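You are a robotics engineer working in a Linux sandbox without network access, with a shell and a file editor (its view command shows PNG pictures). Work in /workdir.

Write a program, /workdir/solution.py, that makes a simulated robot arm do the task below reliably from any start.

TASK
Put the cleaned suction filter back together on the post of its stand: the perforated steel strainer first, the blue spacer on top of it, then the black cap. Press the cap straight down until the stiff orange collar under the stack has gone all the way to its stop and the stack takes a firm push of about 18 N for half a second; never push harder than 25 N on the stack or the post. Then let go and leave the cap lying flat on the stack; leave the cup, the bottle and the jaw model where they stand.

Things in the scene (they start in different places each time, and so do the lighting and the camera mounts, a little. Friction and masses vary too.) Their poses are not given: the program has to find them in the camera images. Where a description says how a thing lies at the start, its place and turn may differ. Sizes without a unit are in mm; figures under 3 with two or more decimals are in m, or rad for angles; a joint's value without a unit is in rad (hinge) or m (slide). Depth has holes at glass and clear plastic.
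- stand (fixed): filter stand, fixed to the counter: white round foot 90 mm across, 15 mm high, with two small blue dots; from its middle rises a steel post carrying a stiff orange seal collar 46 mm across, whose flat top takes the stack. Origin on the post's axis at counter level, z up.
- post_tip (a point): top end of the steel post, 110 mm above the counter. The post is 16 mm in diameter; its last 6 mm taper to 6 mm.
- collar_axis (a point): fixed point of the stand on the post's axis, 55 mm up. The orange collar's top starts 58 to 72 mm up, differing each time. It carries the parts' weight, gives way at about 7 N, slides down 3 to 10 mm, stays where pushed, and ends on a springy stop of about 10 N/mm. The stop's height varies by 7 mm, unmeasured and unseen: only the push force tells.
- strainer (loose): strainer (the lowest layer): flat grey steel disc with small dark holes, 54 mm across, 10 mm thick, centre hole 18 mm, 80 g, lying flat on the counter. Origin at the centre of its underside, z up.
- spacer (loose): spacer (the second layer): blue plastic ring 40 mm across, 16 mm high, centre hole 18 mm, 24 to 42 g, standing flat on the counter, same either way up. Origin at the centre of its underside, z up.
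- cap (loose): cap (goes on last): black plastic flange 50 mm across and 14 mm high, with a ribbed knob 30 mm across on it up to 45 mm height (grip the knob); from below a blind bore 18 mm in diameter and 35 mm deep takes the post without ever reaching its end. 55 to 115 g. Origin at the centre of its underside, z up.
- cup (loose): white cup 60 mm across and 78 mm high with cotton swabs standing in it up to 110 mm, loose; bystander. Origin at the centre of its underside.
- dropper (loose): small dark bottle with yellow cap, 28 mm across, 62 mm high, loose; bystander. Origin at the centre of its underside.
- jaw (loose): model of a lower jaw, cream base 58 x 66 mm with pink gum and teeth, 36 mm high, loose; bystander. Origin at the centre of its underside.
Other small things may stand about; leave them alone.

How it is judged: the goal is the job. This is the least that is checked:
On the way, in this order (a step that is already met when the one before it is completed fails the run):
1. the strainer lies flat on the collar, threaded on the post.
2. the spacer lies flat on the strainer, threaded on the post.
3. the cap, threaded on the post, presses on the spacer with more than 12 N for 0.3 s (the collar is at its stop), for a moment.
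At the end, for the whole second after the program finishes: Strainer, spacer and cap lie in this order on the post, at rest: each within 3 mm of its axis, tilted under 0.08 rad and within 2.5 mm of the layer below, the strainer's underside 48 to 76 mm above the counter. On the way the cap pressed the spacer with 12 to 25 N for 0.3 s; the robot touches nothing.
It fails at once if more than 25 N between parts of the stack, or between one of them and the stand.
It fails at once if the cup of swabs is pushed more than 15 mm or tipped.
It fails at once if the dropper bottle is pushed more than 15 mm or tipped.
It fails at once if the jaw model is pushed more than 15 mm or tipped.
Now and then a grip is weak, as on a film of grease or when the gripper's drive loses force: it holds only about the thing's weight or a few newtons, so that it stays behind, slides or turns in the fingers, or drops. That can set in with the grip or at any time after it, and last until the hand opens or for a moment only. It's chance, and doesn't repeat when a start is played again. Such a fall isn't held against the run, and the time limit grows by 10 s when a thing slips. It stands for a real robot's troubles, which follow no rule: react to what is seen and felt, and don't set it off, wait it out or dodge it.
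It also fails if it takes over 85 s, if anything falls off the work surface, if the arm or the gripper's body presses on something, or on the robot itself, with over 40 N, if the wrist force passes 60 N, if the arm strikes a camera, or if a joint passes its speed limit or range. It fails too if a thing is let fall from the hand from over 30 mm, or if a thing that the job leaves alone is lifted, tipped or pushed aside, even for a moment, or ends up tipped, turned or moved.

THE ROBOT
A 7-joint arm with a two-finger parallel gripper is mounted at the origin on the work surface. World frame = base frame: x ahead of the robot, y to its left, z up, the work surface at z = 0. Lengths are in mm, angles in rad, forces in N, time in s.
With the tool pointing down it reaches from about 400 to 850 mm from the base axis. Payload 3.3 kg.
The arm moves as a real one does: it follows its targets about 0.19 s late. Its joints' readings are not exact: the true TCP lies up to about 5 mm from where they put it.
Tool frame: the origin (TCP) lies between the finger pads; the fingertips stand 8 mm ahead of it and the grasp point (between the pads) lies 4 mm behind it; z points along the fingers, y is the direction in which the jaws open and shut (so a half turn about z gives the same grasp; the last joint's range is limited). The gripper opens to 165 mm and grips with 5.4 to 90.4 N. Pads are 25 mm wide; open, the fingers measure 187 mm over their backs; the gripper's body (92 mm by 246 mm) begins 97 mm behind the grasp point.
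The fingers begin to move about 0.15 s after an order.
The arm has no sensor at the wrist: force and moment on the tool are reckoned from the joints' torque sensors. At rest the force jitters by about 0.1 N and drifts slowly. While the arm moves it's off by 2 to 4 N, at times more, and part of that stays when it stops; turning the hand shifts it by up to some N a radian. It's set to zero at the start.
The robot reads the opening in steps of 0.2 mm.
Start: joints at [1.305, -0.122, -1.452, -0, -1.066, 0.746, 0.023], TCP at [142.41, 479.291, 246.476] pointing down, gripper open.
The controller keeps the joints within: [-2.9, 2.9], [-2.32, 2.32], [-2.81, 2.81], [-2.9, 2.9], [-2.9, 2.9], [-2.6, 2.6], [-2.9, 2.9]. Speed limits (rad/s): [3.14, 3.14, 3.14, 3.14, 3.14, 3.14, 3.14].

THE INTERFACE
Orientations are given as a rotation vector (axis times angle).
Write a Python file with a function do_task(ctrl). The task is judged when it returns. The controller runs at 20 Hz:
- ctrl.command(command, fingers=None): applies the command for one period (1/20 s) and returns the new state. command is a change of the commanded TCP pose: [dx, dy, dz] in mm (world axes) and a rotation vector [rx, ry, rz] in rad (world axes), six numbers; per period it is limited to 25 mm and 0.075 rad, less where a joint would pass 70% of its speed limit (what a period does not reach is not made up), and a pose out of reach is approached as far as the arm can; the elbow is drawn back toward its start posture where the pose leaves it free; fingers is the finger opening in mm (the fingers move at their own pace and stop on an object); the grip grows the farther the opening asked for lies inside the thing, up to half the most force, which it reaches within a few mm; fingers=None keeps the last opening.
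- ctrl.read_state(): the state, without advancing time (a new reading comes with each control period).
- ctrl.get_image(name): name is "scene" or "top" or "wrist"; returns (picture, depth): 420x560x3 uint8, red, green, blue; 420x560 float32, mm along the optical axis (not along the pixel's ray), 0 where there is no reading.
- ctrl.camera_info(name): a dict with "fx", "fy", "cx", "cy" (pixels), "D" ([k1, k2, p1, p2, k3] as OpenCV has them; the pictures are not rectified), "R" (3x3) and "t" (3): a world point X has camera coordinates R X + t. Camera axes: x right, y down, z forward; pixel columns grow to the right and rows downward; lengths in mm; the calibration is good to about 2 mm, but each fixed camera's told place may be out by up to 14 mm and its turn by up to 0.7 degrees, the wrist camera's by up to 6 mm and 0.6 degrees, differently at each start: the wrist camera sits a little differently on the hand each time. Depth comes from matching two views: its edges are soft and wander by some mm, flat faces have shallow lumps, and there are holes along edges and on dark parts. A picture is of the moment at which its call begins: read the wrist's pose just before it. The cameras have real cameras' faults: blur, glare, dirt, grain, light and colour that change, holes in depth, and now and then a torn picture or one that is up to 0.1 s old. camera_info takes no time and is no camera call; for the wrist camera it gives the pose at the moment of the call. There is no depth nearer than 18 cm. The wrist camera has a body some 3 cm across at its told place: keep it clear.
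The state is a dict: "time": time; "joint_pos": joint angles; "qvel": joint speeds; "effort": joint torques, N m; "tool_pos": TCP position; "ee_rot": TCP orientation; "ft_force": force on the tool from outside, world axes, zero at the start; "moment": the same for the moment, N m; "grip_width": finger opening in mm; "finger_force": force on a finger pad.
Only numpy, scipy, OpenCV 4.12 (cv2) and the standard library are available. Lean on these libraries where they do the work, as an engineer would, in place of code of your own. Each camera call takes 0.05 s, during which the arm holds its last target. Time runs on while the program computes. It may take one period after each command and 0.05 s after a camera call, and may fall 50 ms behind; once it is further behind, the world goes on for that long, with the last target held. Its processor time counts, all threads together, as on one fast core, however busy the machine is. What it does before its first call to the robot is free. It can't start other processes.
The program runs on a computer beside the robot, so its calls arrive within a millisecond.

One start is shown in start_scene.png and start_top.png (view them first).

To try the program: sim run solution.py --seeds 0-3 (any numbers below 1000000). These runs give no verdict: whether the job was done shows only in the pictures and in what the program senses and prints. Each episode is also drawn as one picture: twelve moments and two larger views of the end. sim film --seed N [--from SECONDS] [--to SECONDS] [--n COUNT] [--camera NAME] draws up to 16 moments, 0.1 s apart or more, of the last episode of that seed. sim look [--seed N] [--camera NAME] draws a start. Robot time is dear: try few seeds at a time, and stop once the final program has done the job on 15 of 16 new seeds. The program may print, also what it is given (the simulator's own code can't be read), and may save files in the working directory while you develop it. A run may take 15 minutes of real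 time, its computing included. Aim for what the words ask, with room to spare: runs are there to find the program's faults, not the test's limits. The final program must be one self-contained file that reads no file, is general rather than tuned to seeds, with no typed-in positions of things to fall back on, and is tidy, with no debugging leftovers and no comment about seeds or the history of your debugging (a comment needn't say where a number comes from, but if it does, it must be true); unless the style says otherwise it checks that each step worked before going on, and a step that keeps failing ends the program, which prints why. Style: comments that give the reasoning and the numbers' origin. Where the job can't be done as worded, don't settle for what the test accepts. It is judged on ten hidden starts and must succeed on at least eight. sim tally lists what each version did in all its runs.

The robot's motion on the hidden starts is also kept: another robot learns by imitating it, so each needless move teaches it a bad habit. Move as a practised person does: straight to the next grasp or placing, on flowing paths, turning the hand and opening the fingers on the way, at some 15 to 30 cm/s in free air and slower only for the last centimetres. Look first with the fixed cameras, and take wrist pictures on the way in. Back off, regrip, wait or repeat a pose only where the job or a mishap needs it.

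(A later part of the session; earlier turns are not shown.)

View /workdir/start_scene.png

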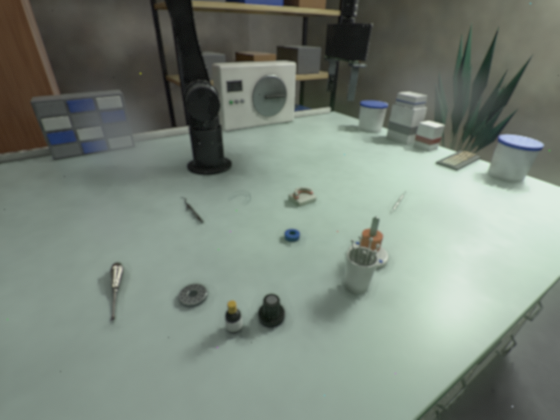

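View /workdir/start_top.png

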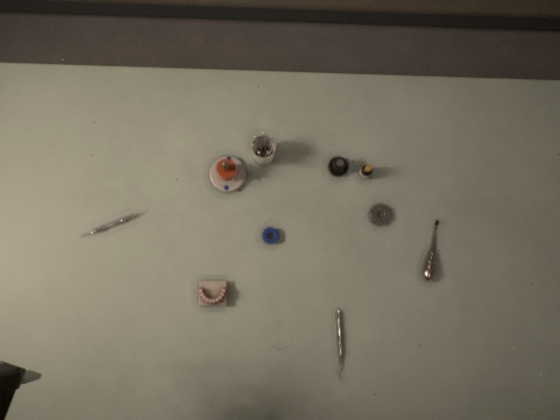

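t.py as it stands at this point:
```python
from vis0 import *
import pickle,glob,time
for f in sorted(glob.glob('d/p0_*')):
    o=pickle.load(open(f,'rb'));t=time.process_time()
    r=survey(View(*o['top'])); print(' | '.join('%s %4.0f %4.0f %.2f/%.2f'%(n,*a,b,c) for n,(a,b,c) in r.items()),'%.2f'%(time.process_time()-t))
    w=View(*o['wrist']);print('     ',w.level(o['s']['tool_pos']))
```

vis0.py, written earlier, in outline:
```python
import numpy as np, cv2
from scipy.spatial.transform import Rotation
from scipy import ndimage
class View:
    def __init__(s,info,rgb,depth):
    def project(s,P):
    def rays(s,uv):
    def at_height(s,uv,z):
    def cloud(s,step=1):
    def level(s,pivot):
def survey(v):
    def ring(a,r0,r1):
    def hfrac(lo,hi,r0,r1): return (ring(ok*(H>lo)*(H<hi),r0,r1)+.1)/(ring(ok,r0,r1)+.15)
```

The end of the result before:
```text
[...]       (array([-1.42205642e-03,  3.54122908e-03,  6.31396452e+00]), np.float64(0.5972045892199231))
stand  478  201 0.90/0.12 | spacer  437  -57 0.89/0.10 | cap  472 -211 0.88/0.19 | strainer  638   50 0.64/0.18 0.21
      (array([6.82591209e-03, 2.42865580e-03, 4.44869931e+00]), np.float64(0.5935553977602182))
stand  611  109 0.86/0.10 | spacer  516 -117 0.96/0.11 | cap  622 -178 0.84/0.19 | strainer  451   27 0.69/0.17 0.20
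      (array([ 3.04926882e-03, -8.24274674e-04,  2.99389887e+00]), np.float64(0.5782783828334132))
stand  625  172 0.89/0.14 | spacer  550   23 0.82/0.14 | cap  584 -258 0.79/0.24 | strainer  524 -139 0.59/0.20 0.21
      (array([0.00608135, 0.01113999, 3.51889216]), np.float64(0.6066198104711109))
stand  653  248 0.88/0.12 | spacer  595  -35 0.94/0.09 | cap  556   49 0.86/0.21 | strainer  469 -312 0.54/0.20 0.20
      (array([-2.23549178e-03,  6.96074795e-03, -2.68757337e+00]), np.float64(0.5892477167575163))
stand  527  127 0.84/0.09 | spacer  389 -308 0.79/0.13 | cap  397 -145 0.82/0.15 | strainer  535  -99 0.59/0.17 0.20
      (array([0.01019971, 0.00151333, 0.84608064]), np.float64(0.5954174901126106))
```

```bash
cd /workdir; cat > probe1.py <<'E'
import numpy as np, pickle, time
from scipy.spatial.transform import Rotation as Ro
def do_task(ctrl):
    log=[];ims=[]
    s=ctrl.read_state(); p=np.r_[s['tool_pos'],0.]
    R=Ro.from_rotvec(s['ee_rot']).as_matrix(); p[3]=np.arctan2(-R[1,0],-R[0,0])
    def step(q,f=None,tag=''):
        nonlocal p
        d=q-p; s=ctrl.command([d[0],d[1],d[2],0,0,d[3]],f); p=q.copy(); log.append((tag,p,s)); return s
    def pic(n,tag):
        s=ctrl.read_state(); ims.append((tag,n,s,ctrl.camera_info(n))+tuple(ctrl.get_image(n)))
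    def go(q,T,f=None,tag='',every=0):
        a=p.copy(); q=np.array(q,float); t0=ctrl.read_state()['time'];i=0
        while True:
            u=min(1,(ctrl.read_state()['time']-t0+.05)/T); step(a+(q-a)*(3*u*u-2*u**3),f,tag);i+=1
            if every and i%every==0: pic('wrist',tag)
            if u>=1:break
    def wait(n,tag='w',f=None):
        for _ in range(n): step(p,f,tag)
    pic('wrist','start');pic('top','start')
    go([520,340,170,0],2.2,tag='a',every=4);wait(15);pic('wrist','s1')
    go([520,120,170,0],1.5,tag='b',every=3);wait(15);pic('wrist','s2')
    go([540,-160,140,0],1.6,90,tag='c',every=3);wait(15);pic('wrist','s3');pic('scene','s3');pic('top','s3')
    go([560,-180,40,0],1,tag='d');wait(15);pic('wrist','s4');pic('scene','s4')
    f0=ctrl.read_state()['ft_force'][2]
    for i in range(120):
        s=step(p-[0,0,.5,0],tag='down')
        if s['ft_force'][2]-f0>12:break
    wait(15,'hold');pic('wrist','touch')
    go([560,-180,60,0],.8,tag='e')
    go([560,-180,100,1.2],1.5,tag='f');wait(10);pic('wrist','s5');pic('scene','s5');pic('top','s5')
    pickle.dump((log,ims),open('/workdir/d/p1.pkl','wb'))
E
sim run probe1.py --seeds 0; cat > t.py <<'E'
import pickle,numpy as np,cv2
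from scipy.spatial.transform import Rotation as Ro
np.set_printoptions(precision=2,suppress=True,linewidth=200)
log,ims=pickle.load(open('d/p1.pkl','rb'))
for i,(t,p,s) in enumerate(log):
    if i%3==0 or t=='hold' or (t=='down' and p[2]<14): print(t,'%.2f'%s['time'],p,s['tool_pos']-p[:3],s['ft_force'],s['moment'],s['grip_width'],Ro.from_rotvec(s['ee_rot']).as_matrix()[:2,2]*1000)
print([(i[0],i[1]) for i in ims])
a=[i[4][...,::-1] for i in ims if i[0][0]=='s' and i[0]!='start']
a=a[:9]
cv2.imwrite('v.png',np.vstack([np.hstack(a[i:i+3]) for i in range(0,9,3)]))
E
python3 t.py
```

View /workdir/v.png

```text
seed 0: ran (18.87 s, 0.07 s of it while the program computed)
  peaks (forces smoothed over 0.04 s; joint_speed as a share of its limit): {'wrist_N': 20.88, 'joint_speed': 0.37}
seed 0 drawn, picture: /workdir/pics/film_13_0.png
1 run
a 0.15 [142.95 478.39 243.79   1.28] [-0.58  0.21  0.11] [ 0.27 -0.36 -0.03] [-0.06 -0.05 -0.  ] 165.3 [-1.02 -3.61]
a 0.30 [151.17 475.37 242.18   1.25] [-8.71  3.2   1.72] [-0.62 -1.91  0.28] [-0.32  0.09 -0.09] 165.3 [-1.02 -3.61]
a 0.50 [175.29 466.52 237.46   1.17] [-22.47   8.52   6.17] [-1.51 -0.33 -0.66] [-0.03  0.26 -0.04] 165.3 [-0.75 -2.49]
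a 0.70 [211.32 453.3  230.41   1.05] [-32.88  12.72   8.97] [-1.46  0.3  -0.94] [ 0.1   0.28 -0.02] 165.3 [-0.28 -1.08]
a 0.90 [255.86 436.95 221.69   0.9 ] [-39.84  15.53  11.86] [ 0.54  1.26 -0.8 ] [ 0.23 -0.07  0.06] 165.3 [0.92 1.9 ]
a 1.05 [292.81 423.39 214.46   0.77] [-45.79  16.33  13.21] [ 1.11 -0.8  -2.11] [ 0.   -0.14  0.04] 165.3 [-0.78 -1.34]
a 1.25 [344.05 404.58 204.43   0.6 ] [-49.76  17.56  12.45] [ 1.41 -2.43  0.84] [-0.46 -0.27  0.01] 165.3 [ 0.08 -1.83]
a 1.45 [394.45 386.08 194.57   0.43] [-49.92  16.59  11.87] [ 3.65 -3.93 -1.23] [-0.45 -0.47  0.05] 165.3 [ 0.35 -2.73]
a 1.65 [440.59 369.15 185.54   0.27] [-46.79  16.32  11.09] [ 7.61  1.43 -4.09] [ 0.33 -0.96  0.19] 165.3 [ 0.7  -0.36]
a 1.80 [470.35 358.22 179.72   0.17] [-45.42  15.07  10.52] [ 2.12 -4.   -0.97] [-0.72 -0.45  0.16] 165.3 [-2.7  -3.45]
a 2.00 [500.85 347.03 173.75   0.06] [-35.89  10.09   8.84] [-0.4  -2.78 -2.38] [-0.32 -0.09  0.1 ] 165.3 [-3.05 -4.02]
a 2.20 [517.73 340.83 170.44   0.01] [-20.84   5.1    6.38] [ 3.34 -4.6  -1.32] [-0.56 -0.47  0.1 ] 165.3 [ 1.39 -2.59]
a 2.40 [520. 340. 170.   0.] [-7.65  2.33  4.05] [ 3.62 -4.5  -1.88] [-0.67 -0.58  0.19] 165.3 [ 0.89 -0.46]
w 2.55 [520. 340. 170.   0.] [-5.28  2.21  3.59] [ 4.26 -5.99 -0.85] [-0.98 -0.73  0.27] 165.3 [ 0.08 -0.23]
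w 2.70 [520. 340. 170.   0.] [-4.93  2.55  3.6 ] [ 4.54 -5.91 -1.26] [-0.95 -0.77  0.29] 165.3 [0.03 0.03]
w 2.85 [520. 340. 170.   0.] [-4.83  2.62  3.57] [ 4.22 -6.3  -1.21] [-1.01 -0.75  0.29] 165.3 [0.03 0.04]
w 3.00 [520. 340. 170.   0.] [-4.8   2.62  3.53] [ 4.73 -5.97 -1.21] [-0.94 -0.83  0.31] 165.3 [-0.02  0.01]
w 3.15 [520. 340. 170.   0.] [-4.71  2.5   3.51] [ 5.54 -6.27 -1.91] [-0.98 -0.95  0.34] 165.3 [-0.05 -0.02]
b 3.35 [520.   333.84 170.     0.  ] [-4.58  8.48  3.5 ] [ 4.77 -6.27 -0.9 ] [-1.02 -0.82  0.3 ] 165.3 [-0.06 -0.02]
b 3.55 [520.   309.66 170.     0.  ] [-4.29 26.73  3.61] [ 3.28 -2.62 -1.69] [-0.43 -0.55  0.18] 165.3 [1.   1.74]
b 3.75 [520.   272.96 170.     0.  ] [-4.3  37.59  3.44] [ 4.31 -1.9  -2.92] [-0.32 -0.76  0.25] 165.3 [0.34 1.42]
b 3.95 [520. 230. 170.   0.] [-4.04 42.23  3.64] [ 4.   -4.62 -0.77] [-0.77 -0.68  0.24] 165.3 [-0.29  0.47]
b 4.15 [520.   187.04 170.     0.  ] [-4.26 41.8   3.8 ] [ 4.34 -1.54 -1.06] [-0.22 -0.78  0.24] 165.3 [-1.47 -0.93]
b 4.35 [520.   150.34 170.     0.  ] [-3.09 36.32  3.89] [ 5.28 -5.78 -3.18] [-0.82 -0.9   0.3 ] 165.3 [1.55 0.33]
b 4.55 [520.   126.16 170.     0.  ] [-4.99 25.29  3.83] [ 4.5  -3.71 -1.78] [-0.57 -0.79  0.27] 165.3 [-2.1  -1.43]
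w 4.75 [520. 120. 170.   0.] [-4.62  9.37  3.64] [ 4.99 -5.23 -2.29] [-0.76 -0.89  0.32] 165.3 [-0.64 -0.64]
w 4.90 [520. 120. 170.   0.] [-4.58  3.44  3.53] [ 4.32 -3.99 -1.6 ] [-0.58 -0.74  0.25] 165.3 [-0.28 -0.55]
w 5.05 [520. 120. 170.   0.] [-4.64  2.73  3.46] [ 4.06 -3.82 -1.75] [-0.55 -0.72  0.25] 165.3 [-0.16 -0.12]
w 5.20 [520. 120. 170.   0.] [-4.61  2.71  3.44] [ 3.48 -4.35 -1.35] [-0.69 -0.62  0.22] 165.3 [0.03 0.03]
w 5.35 [520. 120. 170.   0.] [-4.42  2.67  3.46] [ 3.87 -3.85 -1.45] [-0.6  -0.66  0.23] 165.3 [0.59 0.18]
c 5.55 [520.06 119.2  169.91   0.  ] [-4.26  3.4   3.56] [ 4.27 -4.61 -1.25] [-0.72 -0.73  0.26] 165.3 [1.15 0.32]
c 5.75 [521.31 101.63 168.03   0.  ] [-5.16 19.99  5.11] [ 4.79 -2.59 -0.34] [-0.51 -0.83  0.28] 148.77 [2.64 1.45]
c 5.95 [523.86  66.01 164.22   0.  ] [-6.82 34.99  6.85] [ 5.22 -3.92 -1.3 ] [-0.59 -0.9   0.29] 98.23000000000002 [0.17 0.87]
c 6.15 [527.22  18.91 159.17   0.  ] [-7.26 45.63  8.09] [ 5.64 -2.31 -0.22] [-0.38 -0.95  0.3 ] 90.06 [0.14 1.08]
c 6.35 [530.94 -33.11 153.6    0.  ] [-8.45 50.1   9.27] [ 4.79 -4.5  -0.24] [-0.76 -0.83  0.29] 90.06 [-0.58  1.06]
c 6.55 [534.53 -83.49 148.2    0.  ] [-9.13 50.19  9.5 ] [ 3.42 -3.58 -1.2 ] [-0.56 -0.59  0.21] 90.06 [-0.33  0.67]
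c 6.75 [ 537.55 -125.67  143.68    0.  ] [-11.05  43.98   7.1 ] [ 4.37 -4.13 -1.  ] [-0.64 -0.76  0.25] 90.06 [-5.64  0.99]
c 6.95 [ 539.51 -153.08  140.74    0.  ] [-8.86 29.85  5.69] [ 3.86 -5.2  -0.51] [-0.88 -0.62  0.23] 90.06 [-1.22  0.03]
c 7.15 [ 540. -160.  140.    0.] [-6.44 11.1   4.24] [ 4.27 -6.88  0.31] [-1.13 -0.69  0.26] 90.06 [ 0.03 -0.42]
w 7.30 [ 540. -160.  140.    0.] [-5.47  5.11  3.69] [ 5.23 -6.7  -1.69] [-1.05 -0.91  0.32] 90.06 [-0.29 -0.29]
w 7.45 [ 540. -160.  140.    0.] [-4.92  4.27  3.64] [ 5.23 -6.27 -2.1 ] [-0.97 -0.91  0.32] 90.06 [-0.16 -0.04]
w 7.60 [ 540. -160.  140.    0.] [-4.71  4.23  3.65] [ 6.15 -4.58 -1.56] [-0.71 -1.08  0.35] 90.06 [-0.06  0.04]
w 7.75 [ 540. -160.  140.    0.] [-4.67  4.12  3.64] [ 6.39 -3.96 -1.98] [-0.59 -1.12  0.37] 90.06 [-0.04  0.04]
w 7.90 [ 540. -160.  140.    0.] [-4.68  3.98  3.64] [ 6.65 -3.71 -1.4 ] [-0.58 -1.15  0.36] 90.06 [-0.02  0.03]
d 8.20 [ 541.22 -161.22  133.93    0.  ] [-5.82  4.97  9.54] [ 6.06 -4.11 -0.42] [-0.67 -1.05  0.34] 90.06 [-0.04  0.04]
d 8.35 [ 544.32 -164.32  118.4     0.  ] [-7.65  7.35 21.48] [ 4.15 -5.99  0.4 ] [-0.99 -0.77  0.3 ] 90.06 [-0.67  0.2 ]
d 8.50 [ 548.5  -168.5    97.48    0.  ] [-8.13  9.94 27.95] [ 5.32 -2.79  0.68] [-0.56 -0.88  0.29] 90.06 [ 0.81 -0.09]
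d 8.65 [ 552.96 -172.96   75.2     0.  ] [-9.33 10.01 29.69] [ 4.41 -5.52  1.54] [-0.99 -0.73  0.28] 90.06 [-0.31  0.39]
d 8.80 [ 556.88 -176.88   55.63    0.  ] [-9.19  9.   27.27] [ 5.21 -4.44 -0.44] [-0.74 -0.88  0.3 ] 90.06 [-0.29  0.39]
d 8.95 [ 559.44 -179.44   42.8     0.  ] [-7.1   6.87 20.43] [ 3.33 -7.32  0.17] [-1.26 -0.54  0.23] 90.06 [ 2.38 -0.38]
d 9.10 [ 560. -180.   40.    0.] [-6.11  3.94  9.67] [ 4.99 -4.95 -1.76] [-0.81 -0.86  0.3 ] 90.06 [0.51 0.16]
w 9.25 [ 560. -180.   40.    0.] [-5.23  2.77  4.85] [ 4.04 -5.68  1.41] [-1.05 -0.66  0.26] 90.06 [0.38 0.07]
w 9.40 [ 560. -180.   40.    0.] [-4.7   2.91  4.19] [ 5.09 -4.98  0.4 ] [-0.87 -0.85  0.29] 90.06 [ 0.93 -0.1 ]
w 9.55 [ 560. -180.   40.    0.] [-4.66  3.17  3.99] [ 4.8  -5.89 -0.03] [-1.02 -0.82  0.31] 90.06 [ 0.75 -0.05]
w 9.70 [ 560. -180.   40.    0.] [-4.63  3.56  3.83] [ 4.28 -7.67  0.18] [-1.33 -0.73  0.3 ] 90.06 [0.48 0.04]
w 9.85 [ 560. -180.   40.    0.] [-4.6   3.79  3.72] [ 4.98 -7.57  1.07] [-1.36 -0.82  0.33] 90.06 [0.33 0.08]
down 10.10 [ 560.  -180.    38.5    0. ] [-4.6   3.91  4.97] [ 4.82 -6.89  2.71] [-1.3  -0.79  0.31] 90.06 [0.22 0.11]
down 10.25 [ 560. -180.   37.    0.] [-4.73  3.95  5.32] [ 5.24 -6.86  0.64] [-1.21 -0.9   0.33] 90.06 [-0.06  0.19]
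down 10.40 [ 560.  -180.    35.5    0. ] [-4.72  3.95  5.36] [ 4.93 -5.18  0.9 ] [-0.94 -0.84  0.29] 90.06 [-0.07  0.19]
down 10.55 [ 560. -180.   34.    0.] [-4.7   3.94  5.39] [ 3.85 -4.82  0.83] [-0.87 -0.63  0.23] 90.06 [-0.03  0.18]
down 10.70 [ 560.  -180.    32.5    0. ] [-4.69  3.92  5.4 ] [ 5.6  -5.25  1.62] [-0.98 -0.92  0.32] 90.06 [-0.01  0.12]
down 10.85 [ 560. -180.   31.    0.] [-4.7   3.87  5.41] [ 4.23 -4.58  2.39] [-0.9  -0.69  0.26] 90.06 [-0.02  0.02]
down 11.00 [ 560.  -180.    29.5    0. ] [-4.7   3.86  5.42] [ 5.34 -4.83 -1.09] [-0.79 -0.91  0.3 ] 90.06 [-0.01  0.01]
down 11.15 [ 560. -180.   28.    0.] [-4.7   3.86  5.42] [ 3.55 -6.13 -0.6 ] [-1.02 -0.61  0.25] 90.06 [-0.01  0.  ]
down 11.30 [ 560.  -180.    26.5    0. ] [-4.69  3.86  5.42] [ 2.51 -5.81 -0.4 ] [-0.97 -0.43  0.19] 90.06 [-0.  0.]
down 11.45 [ 560. -180.   25.    0.] [-4.69  3.86  5.42] [ 4.46 -5.52 -0.47] [-0.94 -0.77  0.28] 90.06 [-0.01  0.  ]
down 11.60 [ 560.  -180.    23.5    0. ] [-4.69  3.86  5.42] [ 4.34 -4.82  1.24] [-0.89 -0.74  0.27] 90.06 [-0.01  0.  ]
down 11.75 [ 560. -180.   22.    0.] [-4.69  3.86  5.42] [ 5.42 -6.2   0.57] [-1.07 -0.92  0.32] 90.06 [-0.  0.]
down 11.90 [ 560.  -180.    20.5    0. ] [-4.69  3.86  5.42] [ 7.16 -5.82 -0.19] [-0.99 -1.21  0.42] 90.06 [-0.  0.]
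down 12.05 [ 560. -180.   19.    0.] [-4.69  3.86  5.42] [ 4.95 -6.16 -0.76] [-1.03 -0.86  0.31] 90.06 [-0.  0.]
down 12.20 [ 560.  -180.    17.5    0. ] [-4.69  3.86  5.42] [ 4.91 -4.94 -0.16] [-0.84 -0.82  0.29] 90.06 [-0.01  0.  ]
down 12.35 [ 560. -180.   16.    0.] [-4.69  3.86  5.42] [ 3.33 -3.77  2.01] [-0.74 -0.54  0.19] 90.06 [0. 0.]
down 12.50 [ 560.  -180.    14.5    0. ] [-4.69  3.86  5.42] [ 6.82 -5.01  1.05] [-0.91 -1.14  0.39] 90.06 [-0.  0.]
down 12.60 [ 560.  -180.    13.5    0. ] [-4.69  3.86  5.42] [ 6.06 -4.42  0.82] [-0.8  -1.01  0.34] 90.06 [-0.  0.]
down 12.65 [ 560. -180.   13.    0.] [-4.69  3.86  5.42] [ 5.51 -4.74  0.45] [-0.83 -0.93  0.32] 90.06 [-0.01  0.  ]
down 12.70 [ 560.  -180.    12.5    0. ] [-4.69  3.86  5.42] [ 5.3  -4.86  0.42] [-0.85 -0.9   0.32] 90.06 [-0.  0.]
down 12.75 [ 560. -180.   12.    0.] [-4.69  3.86  5.42] [ 4.94 -4.15  1.4 ] [-0.76 -0.83  0.29] 90.06 [-0.  0.]
down 12.80 [ 560.  -180.    11.5    0. ] [-4.69  3.86  5.42] [ 6.82 -3.72  0.09] [-0.65 -1.17  0.37] 90.06 [-0.  0.]
down 12.85 [ 560. -180.   11.    0.] [-4.69  3.86  5.42] [ 5.77 -5.06  1.21] [-0.92 -0.98  0.33] 90.06 [-0.  0.]
down 12.90 [ 560.  -180.    10.5    0. ] [-4.69  3.86  5.42] [ 5.17 -6.09  0.86] [-1.1  -0.86  0.32] 90.06 [-0.  0.]
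down 12.95 [ 560. -180.   10.    0.] [-4.69  3.86  5.42] [ 5.53 -7.15  1.03] [-1.27 -0.94  0.35] 90.06 [-0.  0.]
down 13.00 [ 560.  -180.     9.5    0. ] [-4.69  3.86  5.42] [ 5.99 -5.9   1.42] [-1.07 -0.99  0.36] 90.06 [-0.  0.]
down 13.05 [ 560. -180.    9.    0.] [-4.69  3.86  5.42] [ 6.22 -6.17  0.98] [-1.1  -1.05  0.38] 90.06 [-0.  0.]
down 13.10 [ 560.  -180.     8.5    0. ] [-4.69  3.86  5.42] [ 5.8  -4.9   0.86] [-0.89 -0.97  0.34] 90.06 [-0.  0.]
down 13.15 [ 560. -180.    8.    0.] [-4.69  3.86  5.42] [ 5.74 -5.38  0.68] [-0.95 -0.96  0.34] 90.06 [-0. -0.]
down 13.20 [ 560.  -180.     7.5    0. ] [-4.69  3.86  5.42] [ 4.82 -5.93  1.31] [-1.08 -0.79  0.3 ] 90.06 [-0.  0.]
down 13.25 [ 560. -180.    7.    0.] [-4.69  3.86  5.42] [ 3.83 -6.42 -0.41] [-1.08 -0.66  0.26] 90.06 [-0. -0.]
down 13.30 [ 560.  -180.     6.5    0. ] [-4.69  3.86  5.42] [ 3.95 -7.69  0.07] [-1.31 -0.67  0.29] 90.06 [-0.  0.]
down 13.35 [ 560. -180.    6.    0.] [-4.69  3.86  5.42] [ 2.82 -6.39  1.24] [-1.15 -0.47  0.22] 90.06 [-0.01  0.  ]
down 13.40 [ 560.  -180.     5.5    0. ] [-4.68  3.86  5.72] [ 2.14 -5.46  2.87] [-0.99 -0.34  0.18] 90.06 [-0.13 -0.05]
down 13.45 [ 560. -180.    5.    0.] [-4.65  3.88  6.15] [ 1.6  -4.37  5.6 ] [-1.03 -0.3   0.15] 90.06 [-0.34 -0.28]
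down 13.50 [ 560.  -180.     4.5    0. ] [-4.67  3.88  6.62] [ 1.59 -4.18  8.18] [-1.12 -0.28  0.14] 90.06 [-0.67 -0.43]
down 13.55 [ 560. -180.    4.    0.] [-4.67  3.87  7.09] [ 1.05 -3.66  9.85] [-1.08 -0.17  0.12] 90.06 [-0.84 -0.55]
down 13.60 [ 560.  -180.     3.5    0. ] [-4.67  3.88  7.56] [ 0.91 -4.11 12.15] [-1.25 -0.1   0.1 ] 90.06 [-0.93 -0.72]
down 13.65 [ 560. -180.    3.    0.] [-4.68  3.88  8.04] [ 0.32 -4.56 13.48] [-1.39  0.04  0.07] 90.06 [-1.02 -0.89]
down 13.70 [ 560.  -180.     2.5    0. ] [-4.67  3.88  8.51] [-0.02 -4.26 15.82] [-1.36  0.14  0.05] 90.06 [-1.06 -1.  ]
hold 13.75 [ 560.  -180.     2.5    0. ] [-4.67  3.88  8.49] [-0.02 -3.97 17.7 ] [-1.29  0.14  0.08] 90.06 [-1.08 -1.07]
hold 13.80 [ 560.  -180.     2.5    0. ] [-4.67  3.88  8.48] [-0.36 -3.78 19.15] [-1.24  0.24  0.06] 90.06 [-1.1  -1.12]
hold 13.85 [ 560.  -180.     2.5    0. ] [-4.67  3.88  8.48] [-0.64 -3.63 19.95] [-1.21  0.31  0.05] 90.06 [-1.1  -1.14]
hold 13.90 [ 560.  -180.     2.5    0. ] [-4.67  3.88  8.48] [-0.9  -3.41 20.42] [-1.18  0.37  0.05] 90.06 [-1.1  -1.15]
hold 13.95 [ 560.  -180.     2.5    0. ] [-4.67  3.88  8.47] [-1.29 -3.38 20.69] [-1.18  0.43  0.03] 90.06 [-1.09 -1.16]
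hold 14.00 [ 560.  -180.     2.5    0. ] [-4.67  3.88  8.47] [-1.16 -3.32 20.86] [-1.16  0.44  0.04] 90.06 [-1.08 -1.16]
hold 14.05 [ 560.  -180.     2.5    0. ] [-4.67  3.88  8.47] [-1.34 -3.25 20.89] [-1.14  0.45  0.04] 90.06 [-1.08 -1.17]
hold 14.10 [ 560.  -180.     2.5    0. ] [-4.67  3.88  8.47] [-1.38 -3.28 21.06] [-1.15  0.45  0.03] 90.06 [-1.08 -1.17]
hold 14.15 [ 560.  -180.     2.5    0. ] [-4.67  3.88  8.47] [-1.38 -3.2  21.01] [-1.15  0.47  0.04] 90.06 [-1.08 -1.17]
hold 14.20 [ 560.  -180.     2.5    0. ] [-4.67  3.88  8.47] [-1.31 -3.29 21.  ] [-1.15  0.47  0.04] 90.06 [-1.08 -1.17]
hold 14.25 [ 560.  -180.     2.5    0. ] [-4.67  3.88  8.47] [-1.39 -3.26 21.13] [-1.14  0.47  0.03] 90.06 [-1.08 -1.17]
hold 14.30 [ 560.  -180.     2.5    0. ] [-4.67  3.88  8.47] [-1.36 -3.28 21.03] [-1.15  0.48  0.04] 90.06 [-1.08 -1.17]
hold 14.35 [ 560.  -180.     2.5    0. ] [-4.67  3.88  8.47] [-1.36 -3.34 21.03] [-1.15  0.46  0.03] 90.06 [-1.08 -1.17]
hold 14.40 [ 560.  -180.     2.5    0. ] [-4.67  3.88  8.47] [-1.31 -3.41 20.99] [-1.17  0.47  0.04] 90.06 [-1.08 -1.17]
hold 14.45 [ 560.  -180.     2.5    0. ] [-4.67  3.88  8.47] [-1.44 -3.45 21.06] [-1.17  0.47  0.04] 90.06 [-1.08 -1.17]
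e 14.65 [ 560.   -180.      7.81    0.  ] [-4.67  3.88  3.16] [-1.36 -3.52 20.92] [-1.18  0.46  0.03] 90.06 [-1.08 -1.17]
e 14.80 [ 560.   -180.     20.69    0.  ] [-4.69  3.88 -9.55] [ 3.65 -5.68  2.85] [-1.12 -0.61  0.24] 90.06 [-0.69 -1.18]
e 14.95 [ 560.   -180.     36.61    0.  ] [ -7.75   4.64 -18.24] [ 4.1  -4.87 -2.47] [-0.75 -0.77  0.28] 90.06 [-8.17  1.08]
e 15.10 [ 560.   -180.     51.02    0.  ] [ -5.56   4.17 -15.92] [ 3.57 -4.63 -2.25] [-0.7  -0.63  0.23] 90.06 [-3.01  0.12]
e 15.25 [ 560.   -180.     59.35    0.  ] [-3.87  3.82 -8.41] [ 5.02 -5.74 -2.39] [-0.86 -0.88  0.31] 90.06 [ 1.48 -0.84]
f 15.40 [ 560.   -180.     60.51    0.02] [-4.02  3.75 -0.02] [ 4.09 -5.59 -2.88] [-0.8  -0.74  0.26] 90.06 [ 1.56 -0.68]
f 15.55 [ 560.   -180.     62.96    0.09] [-4.64  3.84  0.52] [ 4.5  -6.69 -3.53] [-0.96 -0.82  0.3 ] 90.06 [ 0.2  -0.12]
f 15.70 [ 560.   -180.     67.02    0.21] [-4.92  3.87 -1.14] [ 5.25 -3.34 -0.53] [-0.55 -0.89  0.27] 90.06 [-0.5   0.14]
f 15.85 [ 560.   -180.     72.19    0.37] [-4.95  3.86 -2.56] [ 2.92 -4.14 -1.98] [-0.63 -0.5   0.14] 90.06 [-0.59  0.17]
f 16.00 [ 560.   -180.     78.      0.54] [-4.92  3.85 -3.46] [ 3.79 -3.75 -1.33] [-0.59 -0.64  0.16] 90.06 [-0.55  0.15]
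f 16.15 [ 560.   -180.     83.98    0.72] [-4.89  3.84 -3.79] [ 3.88 -2.44 -4.3 ] [-0.23 -0.62  0.15] 90.06 [-0.48  0.13]
f 16.30 [ 560.   -180.     89.63    0.89] [-4.86  3.83 -3.55] [ 2.64 -2.63 -2.88] [-0.32 -0.38  0.06] 90.06 [-0.39  0.11]
f 16.45 [ 560.   -180.     94.48    1.03] [-4.83  3.82 -2.72] [ 3.61 -1.22 -2.49] [-0.12 -0.57  0.12] 90.06 [-0.31  0.08]
f 16.60 [ 560.   -180.     98.06    1.14] [-4.8   3.81 -1.33] [ 0.77  1.51 -1.98] [ 0.34 -0.08  0.09] 90.06 [-0.23  0.05]
f 16.75 [ 560.   -180.     99.87    1.2 ] [-4.78  3.8   0.65] [-0.53  0.46 -2.8 ] [0.15 0.17 0.01] 90.06 [-0.15  0.03]
w 16.90 [ 560.  -180.   100.     1.2] [-4.76  3.8   2.66] [ 1.3  -1.22 -2.1 ] [-0.18 -0.14 -0.  ] 90.06 [-0.08  0.01]
w 17.05 [ 560.  -180.   100.     1.2] [-4.8   3.81  3.29] [-0.33  0.62 -0.6 ] [0.12 0.07 0.02] 90.06 [-0.22  0.05]
w 17.20 [ 560.  -180.   100.     1.2] [-4.79  3.81  3.47] [-0.68  0.64 -1.56] [0.16 0.17 0.01] 90.06 [-0.2   0.05]
w 17.35 [ 560.  -180.   100.     1.2] [-4.76  3.8   3.56] [-0.57 -0.04 -1.77] [ 0.02  0.16 -0.02] 90.06 [-0.11  0.02]
[('start', 'wrist'), ('start', 'top'), ('a', 'wrist'), ('a', 'wrist'), ('a', 'wrist'), ('a', 'wrist'), ('a', 'wrist'), ('a', 'wrist'), ('a', 'wrist'), ('a', 'wrist'), ('a', 'wrist'), ('s1', 'wrist'), ('b', 'wrist'), ('b', 'wrist'), ('b', 'wrist'), ('b', 'wrist'), ('b', 'wrist'), ('b', 'wrist'), ('b', 'wrist'), ('s2', 'wrist'), ('c', 'wrist'), ('c', 'wrist'), ('c', 'wrist'), ('c', 'wrist'), ('c', 'wrist'), ('c', 'wrist'), ('c', 'wrist'), ('c', 'wrist'), ('s3', 'wrist'), ('s3', 'scene'), ('s3', 'top'), ('s4', 'wrist'), ('s4', 'scene'), ('touch', 'wrist'), ('s5', 'wrist'), ('s5', 'scene'), ('s5', 'top')]
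```

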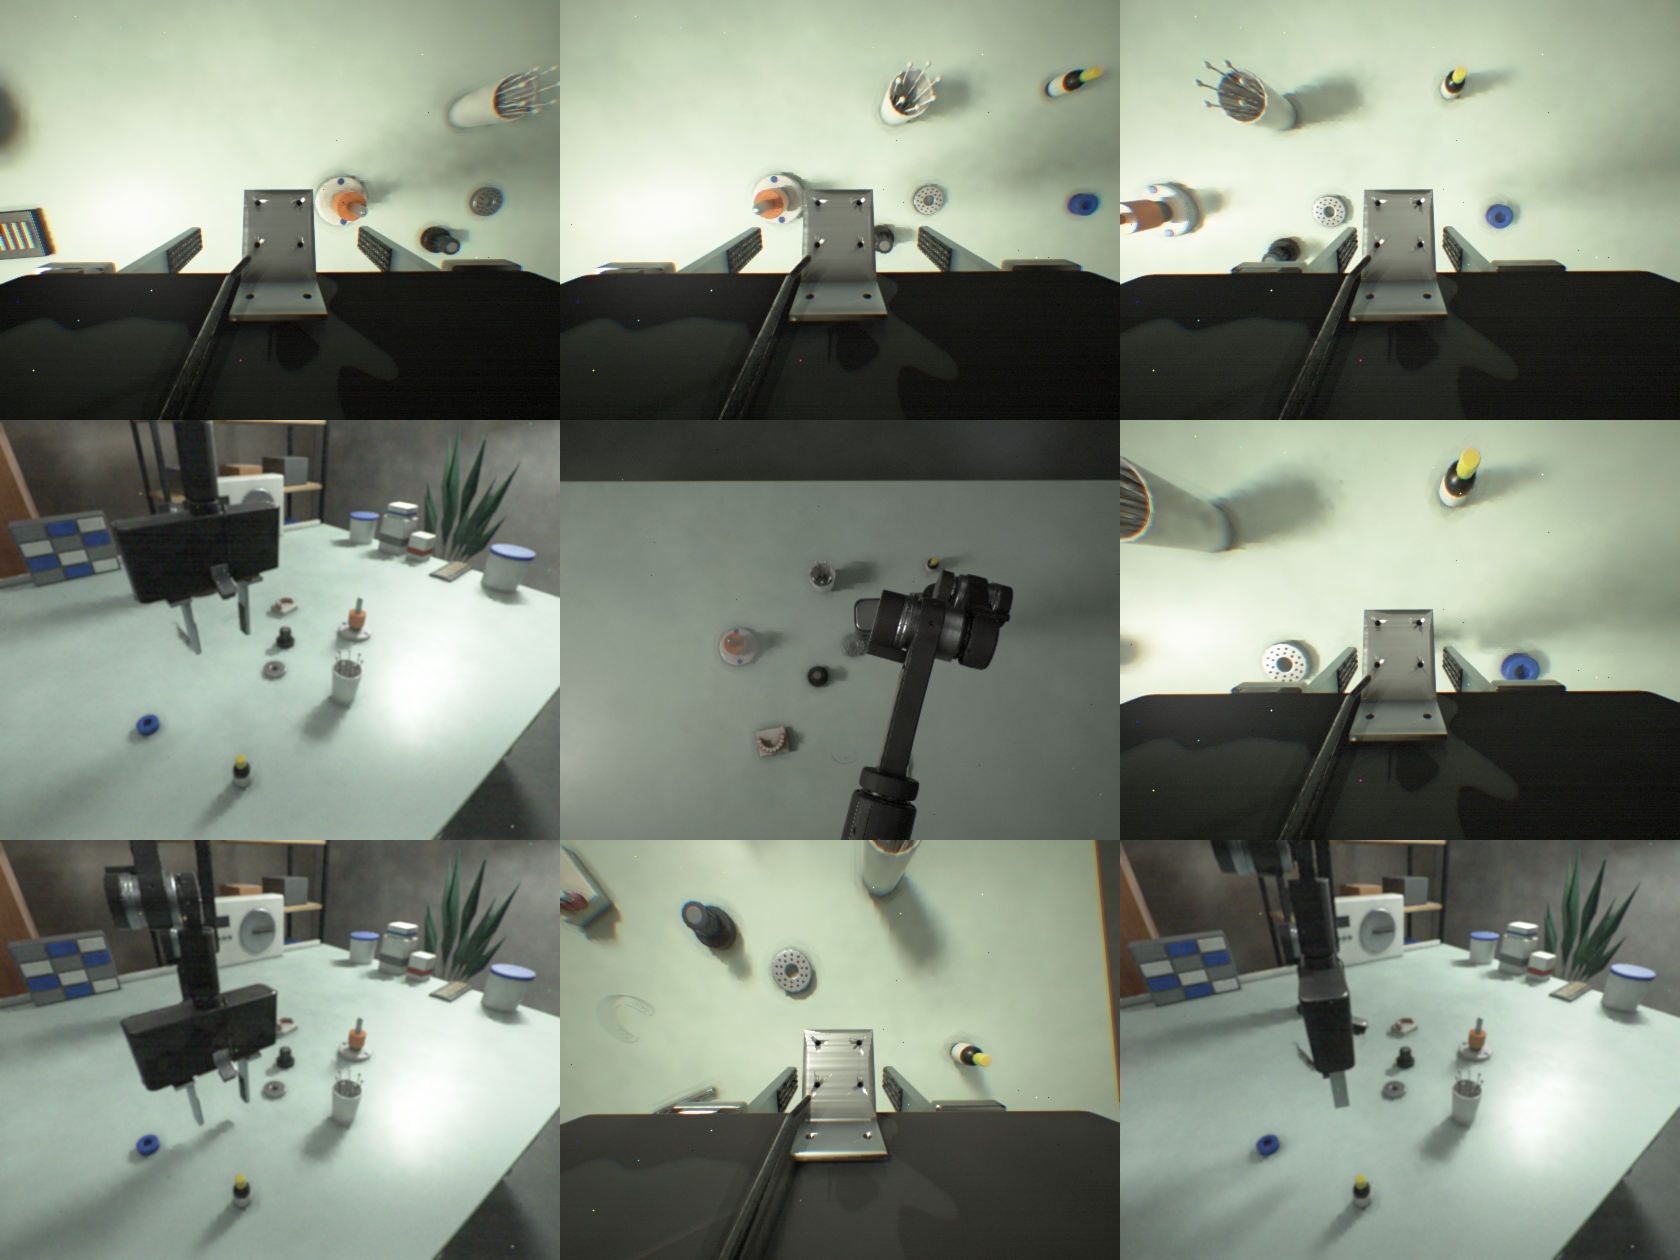

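```bash
cd /workdir; cat > t.py <<'E'
from vis0 import *
import pickle,glob
from scipy.optimize import least_squares
np.set_printoptions(precision=2,suppress=True,linewidth=200)
log,ims=pickle.load(open('d/p1.pkl','rb'))
# hand shape
out=np.zeros((900,1800,3),'u1')
for k,i in enumerate([i for i in ims if i[1]=='scene']):
    v=View(*i[3:]);v.level(np.array([550.,0,0]));s=i[2];R=Rotation.from_rotvec(s['ee_rot']).as_matrix()
    P=(v.cloud().reshape(-1,3)-s['tool_pos'])@R;P=P[(abs(P[:,0])<140)&(abs(P[:,1])<145)&(P[:,2]<25)&(P[:,2]>-260)]
    for p in P:
        col=[80,80,80];col[k]=255
        cv2.circle(out,(int(450+3*p[0]),int(800+3*p[2])),1,col,-1);cv2.circle(out,(int(1350+3*p[1]),int(800+3*p[2])),1,col,-1)
for g in range(0,1800,150): out[:,g]=70
for g in range(50,900,150): out[g]=70
i=ims[0];v=View(*i[3:]);s=i[2];R=Rotation.from_rotvec(s['ee_rot']).as_matrix()
z=cv2.resize((255*(i[4][215:275,130:220,::-1]/255.)**.6).astype('u1'),None,fx=10,fy=10,interpolation=cv2.INTER_CUBIC)
z2=cv2.resize((255*(i[4][215:275,340:430,::-1]/255.)**.6).astype('u1'),None,fx=10,fy=10,interpolation=cv2.INTER_CUBIC)
a=np.hstack([cv2.resize(ims[k][4][110:290,180:480,::-1],None,fx=2,fy=2) for k in (15,16,24)])
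cv2.imwrite('v.png',np.vstack([out,np.hstack([z,z2]),a]))
E
python3 t.py
```

View /workdir/v.png

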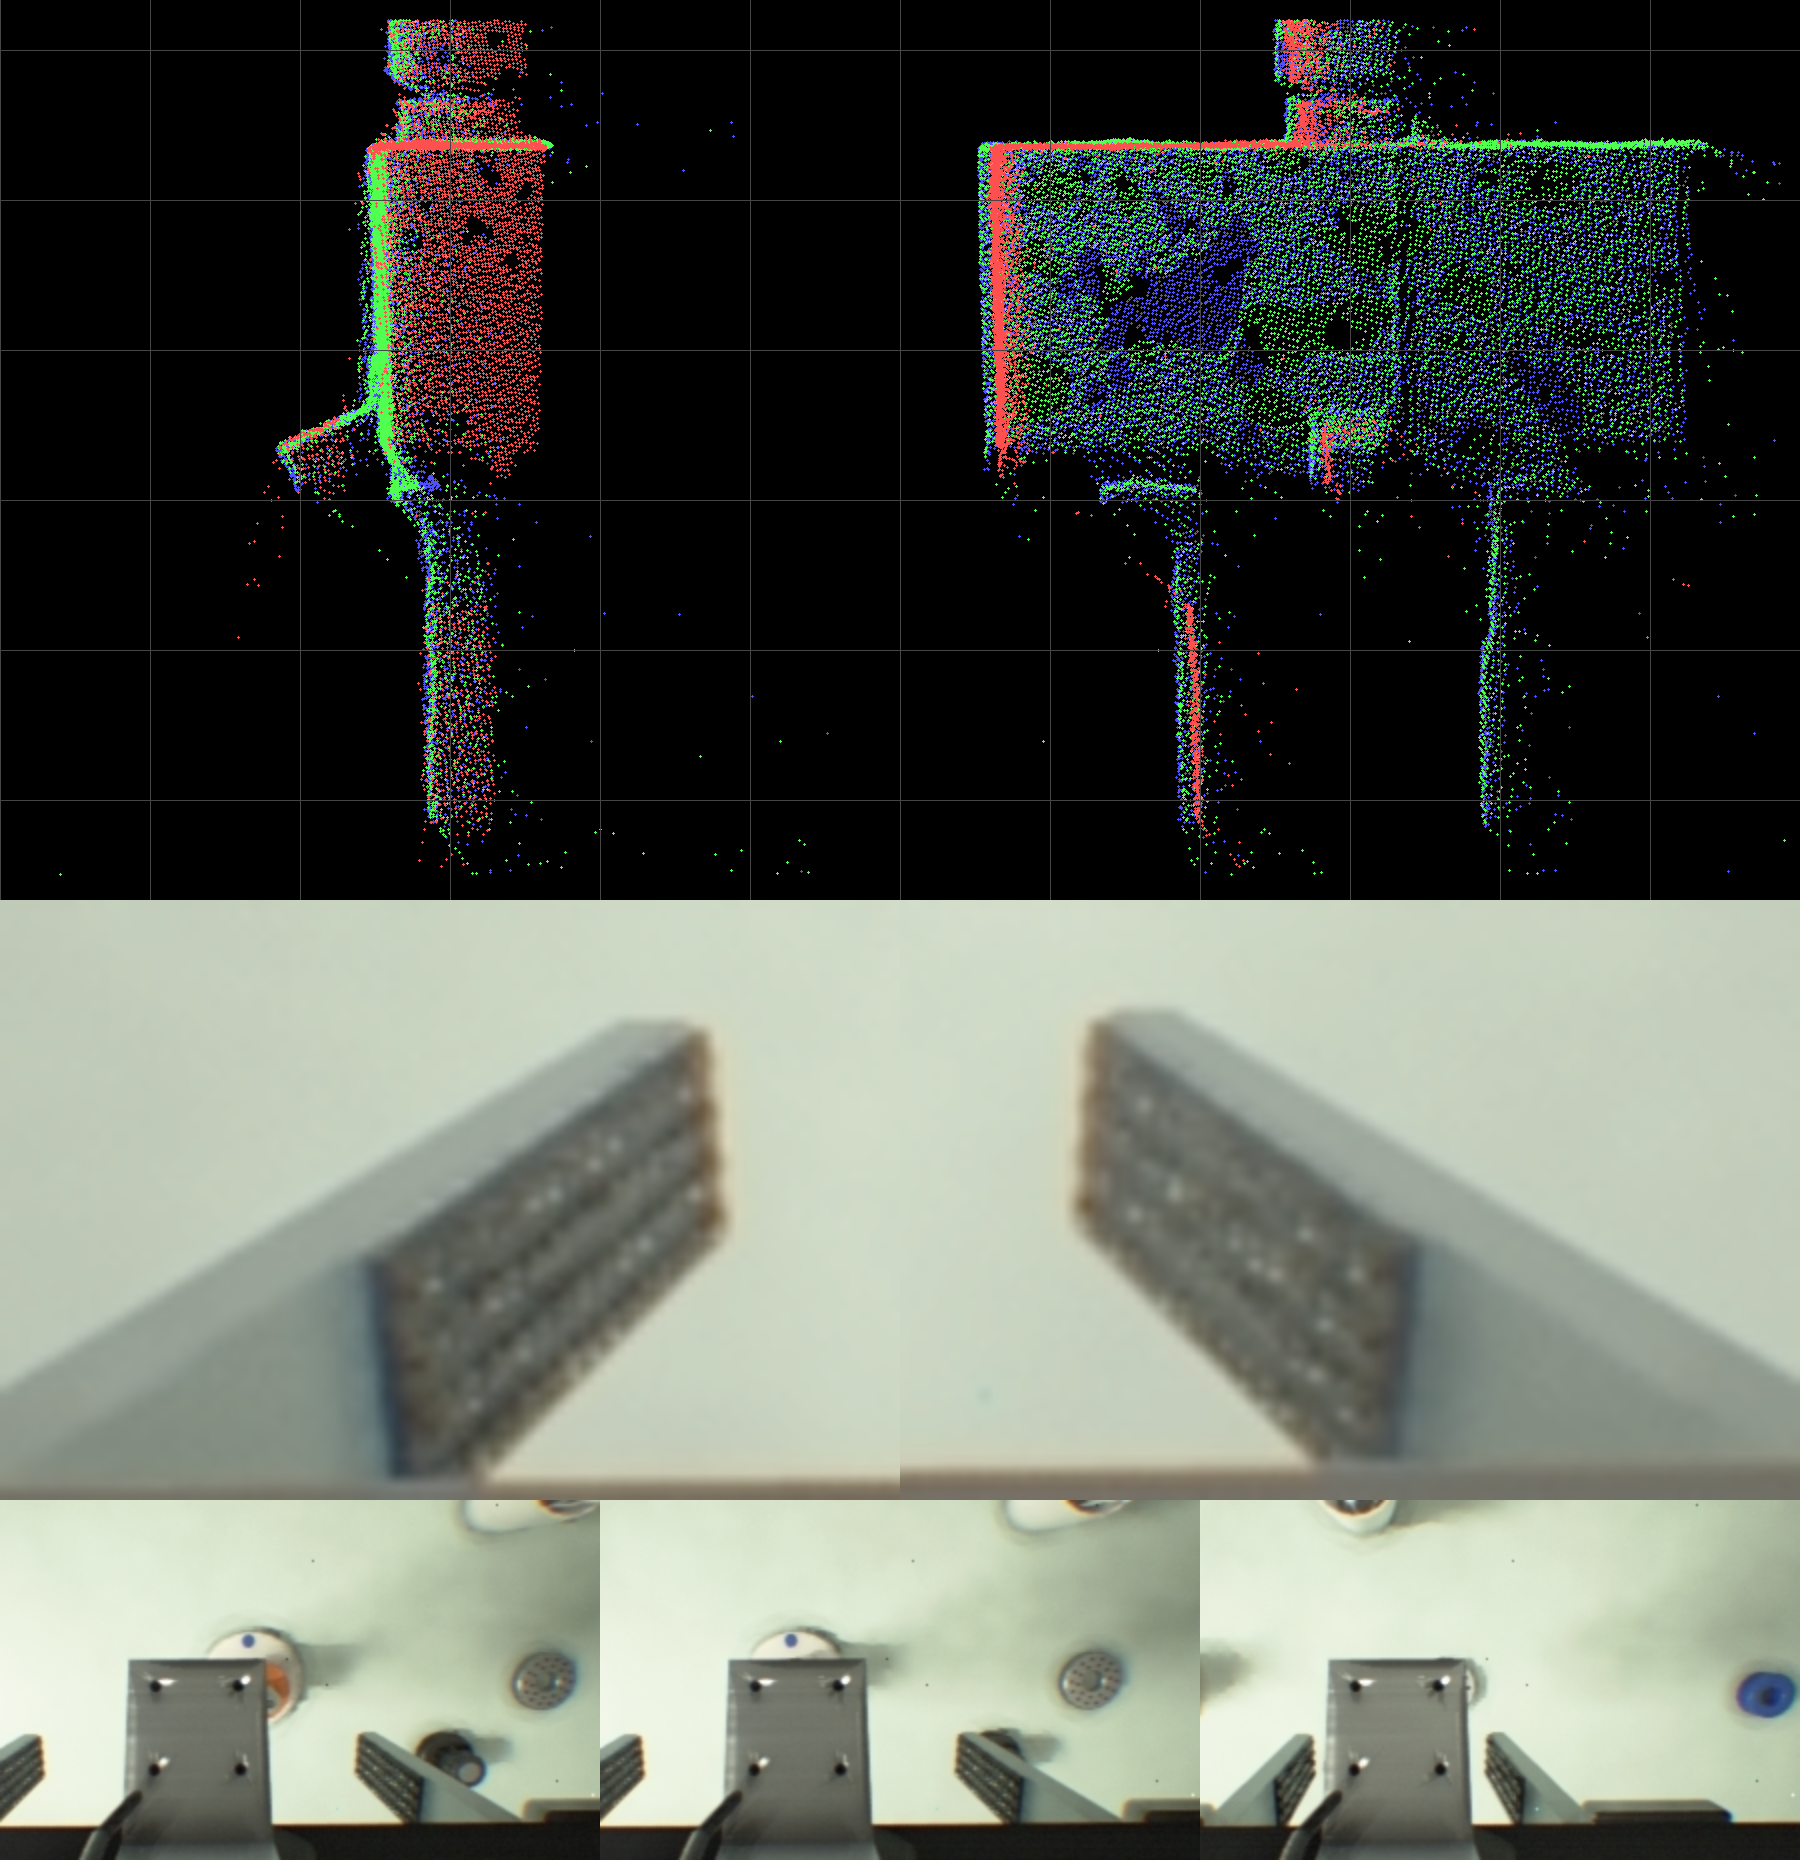

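```bash
cd /workdir; cat > cal.py <<'E'
from vis0 import *
import pickle,glob
from scipy.optimize import least_squares
np.set_printoptions(precision=2,suppress=True,linewidth=200)
def model(w,g):
    a,b,t,sl=g; P=[];T=[]
    for s in(-1,1):
        h=w/2
        for p,q,n in [((-8,h,8),(8,h,8),12),((a,h,5),(a,h,-22),14),((-a,h+t,4),(-a,h+t+sl,-50),20),((-a,h+2.5,8),(-a,h+t-1.5,8),4)]:
            p=np.array(p)*[1,s,1];q=np.array(q)*[1,s,1]
            P.append(np.linspace(p,q,n));T.append(np.tile((q-p)/np.linalg.norm(q-p),(n,1)))
    return np.vstack(P),np.vstack(T)
def proj(v,s,R,P,x):
    return v.project((Rotation.from_rotvec([0,0,x[3]]).apply(P)+x[:3])@R.T+s['tool_pos'])
def samp(im,uv): return ndimage.map_coordinates(im,[uv[...,1],uv[...,0]],order=1)
def meas(v,s,g):
    R=Rotation.from_rotvec(s['ee_rot']).as_matrix();G=cv2.GaussianBlur(v.rgb[...,1].astype('f4'),(0,0),.6)
    P,T=model(s['grip_width'],g);x=np.zeros(4)
    uv=proj(v,s,R,P,x);t=proj(v,s,R,P+T*.1,x)-uv;n=t[:,::-1]*[1,-1];n/=np.linalg.norm(n,axis=1)[:,None]
    C=P*0+[0,0,-10];C[:,1]=np.sign(P[:,1])*(s['grip_width']/2+2); n*=np.sign(((uv-proj(v,s,R,C,x))*n).sum(1))[:,None]
    X=np.stack(np.mgrid[-9:10,-9:10,-8:9:2],-1).reshape(-1,3)
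    U=v.project((P+X[:,None])@R.T+s['tool_pos']); sc=np.log(samp(G,U+n)/samp(G,U-n)).clip(-.2,.3).mean(1); x[:3]=X[sc.argmax()]
    for _ in range(2):
        uv=proj(v,s,R,P,x);o=np.arange(-2,2.01,.25);U=uv[:,None]+o[:,None]*n[:,None]
        e=np.maximum(samp(G,U+.5*n[:,None])-samp(G,U-.5*n[:,None]),0);e=np.maximum(e-.5*e.max(1,keepdims=True),1e-6)
        tgt=uv+n*((e*o).sum(1)/e.sum(1))[:,None]
        f=lambda x,g=g:((proj(v,s,R,model(s['grip_width'],g)[0],x)-tgt)*n).sum(1)
        x=least_squares(f,x,loss='soft_l1',f_scale=.3).x
    return x,f
data=[]
for f in sorted(glob.glob('d/p0_*')):
    o=pickle.load(open(f,'rb'));v=View(*o['wrist']);c,_=v.level(o['s']['tool_pos']);v.eye[2]+=c[2];data.append((v,o['s'],c))
log,ims=pickle.load(open('d/p1.pkl','rb'))
for i in ims:
    if i[1]=='wrist' and i[0][0] in 'st': v=View(*i[3:]);c,_=v.level(i[2]['tool_pos']);v.eye[2]+=c[2];data.append((v,i[2],c))
g=np.array([11.5,0,8,0])
for it in range(3):
    M=[meas(v,s,g) for v,s,c in data]
    r=least_squares(lambda p:np.concatenate([f(p[4+4*i:8+4*i],p[:4]) for i,(x,f) in enumerate(M)]),np.r_[g,np.concatenate([x for x,f in M])],loss='soft_l1',f_scale=.3,max_nfev=8);g=r.x[:4];print(g,r.fun.std())
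for (v,s,c),(x,f) in zip(data,M):
    print(x*[1,1,1,1000],'rms %.2f'%f(x).std(),c*[1000,1000,1],'counter in reading z %.2f'%(c[2]+x[2]),s['tool_pos'])
E
python3 cal.py
```

```text
[11.96 -0.    8.14  1.9 ] 0.3251139336381845
[ 11.74 -74.33   9.17   1.91] 0.22395179538025506
[  11.74 -154.19    9.2     1.88] 0.23848666736140134
[ 2.91 -2.16 -4.41 -3.95] rms 0.12 [-5.97  6.03  4.4 ] counter in reading z -0.01 [142.38 478.6  243.9 ]
[ 2.06  3.32 -3.52 -3.5 ] rms 0.14 [-0.33  3.85  2.59] counter in reading z -0.93 [142.38 478.6  243.9 ]
[-4.87 -2.32 -0.51  4.49] rms 0.13 [ 3.22  5.82 -0.22] counter in reading z -0.73 [142.38 478.6  243.9 ]
[ 3.77 -1.91 -1.65  4.23] rms 0.12 [6.9  4.44 1.67] counter in reading z 0.02 [142.38 478.6  243.9 ]
[-1.7  -0.79  1.76 -6.32] rms 0.14 [-0.03  3.37 -3.  ] counter in reading z -1.24 [142.38 478.6  243.9 ]
[-0.52 -0.72 -5.29 -1.16] rms 0.14 [-2.64  4.3   4.27] counter in reading z -1.02 [142.38 478.6  243.9 ]
[ 0.17 -2.41 -6.86 -3.61] rms 0.13 [-1.42  3.54  6.31] counter in reading z -0.55 [142.38 478.6  243.9 ]
[ 1.1   0.96 -3.83  4.33] rms 0.14 [6.83 2.43 4.45] counter in reading z 0.61 [142.38 478.6  243.9 ]
[ 0.23  0.65 -3.93 -6.53] rms 0.15 [ 3.05 -0.82  2.99] counter in reading z -0.94 [142.38 478.6  243.9 ]
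[-0.83 -3.33 -4.21 -0.66] rms 0.14 [ 6.08 11.14  3.52] counter in reading z -0.69 [142.37 478.6  243.9 ]
[ 2.78  3.22  0.3  -3.14] rms 0.13 [-2.24  6.96 -2.69] counter in reading z -2.39 [142.38 478.6  243.9 ]
[ 4.16 -3.   -0.49  0.48] rms 0.13 [10.2   1.51  0.85] counter in reading z 0.35 [142.38 478.6  243.9 ]
[ 2.91 -2.16 -4.41 -4.02] rms 0.12 [-5.88  6.1   4.37] counter in reading z -0.04 [142.38 478.6  243.9 ]
[ 2.94 -2.25 -4.72 -3.73] rms 0.14 [ 2.59 10.57  4.65] counter in reading z -0.07 [515.29 342.5  173.51]
[ 2.92 -2.17 -4.7  -4.61] rms 0.15 [3.54 8.62 4.4 ] counter in reading z -0.29 [515.72 122.64 173.46]
[ 2.6  -2.15 -6.08 -5.33] rms 0.22 [3.74 5.62 4.41] counter in reading z -1.67 [ 535.32 -156.02  143.64]
[ 2.55 -2.15 -5.89 -5.78] rms 0.21 [3.61 5.28 4.31] counter in reading z -1.58 [ 555.4  -176.21   43.72]
[ 0.53 -5.    7.52 -3.54] rms 0.78 [3.48 5.35 4.22] counter in reading z 11.74 [ 555.33 -176.12   10.97]
[ 2.66 -2.07 -5.52 -8.98] rms 0.18 [-1.12 -1.01  4.36] counter in reading z -1.16 [ 555.24 -176.2   103.56]
```

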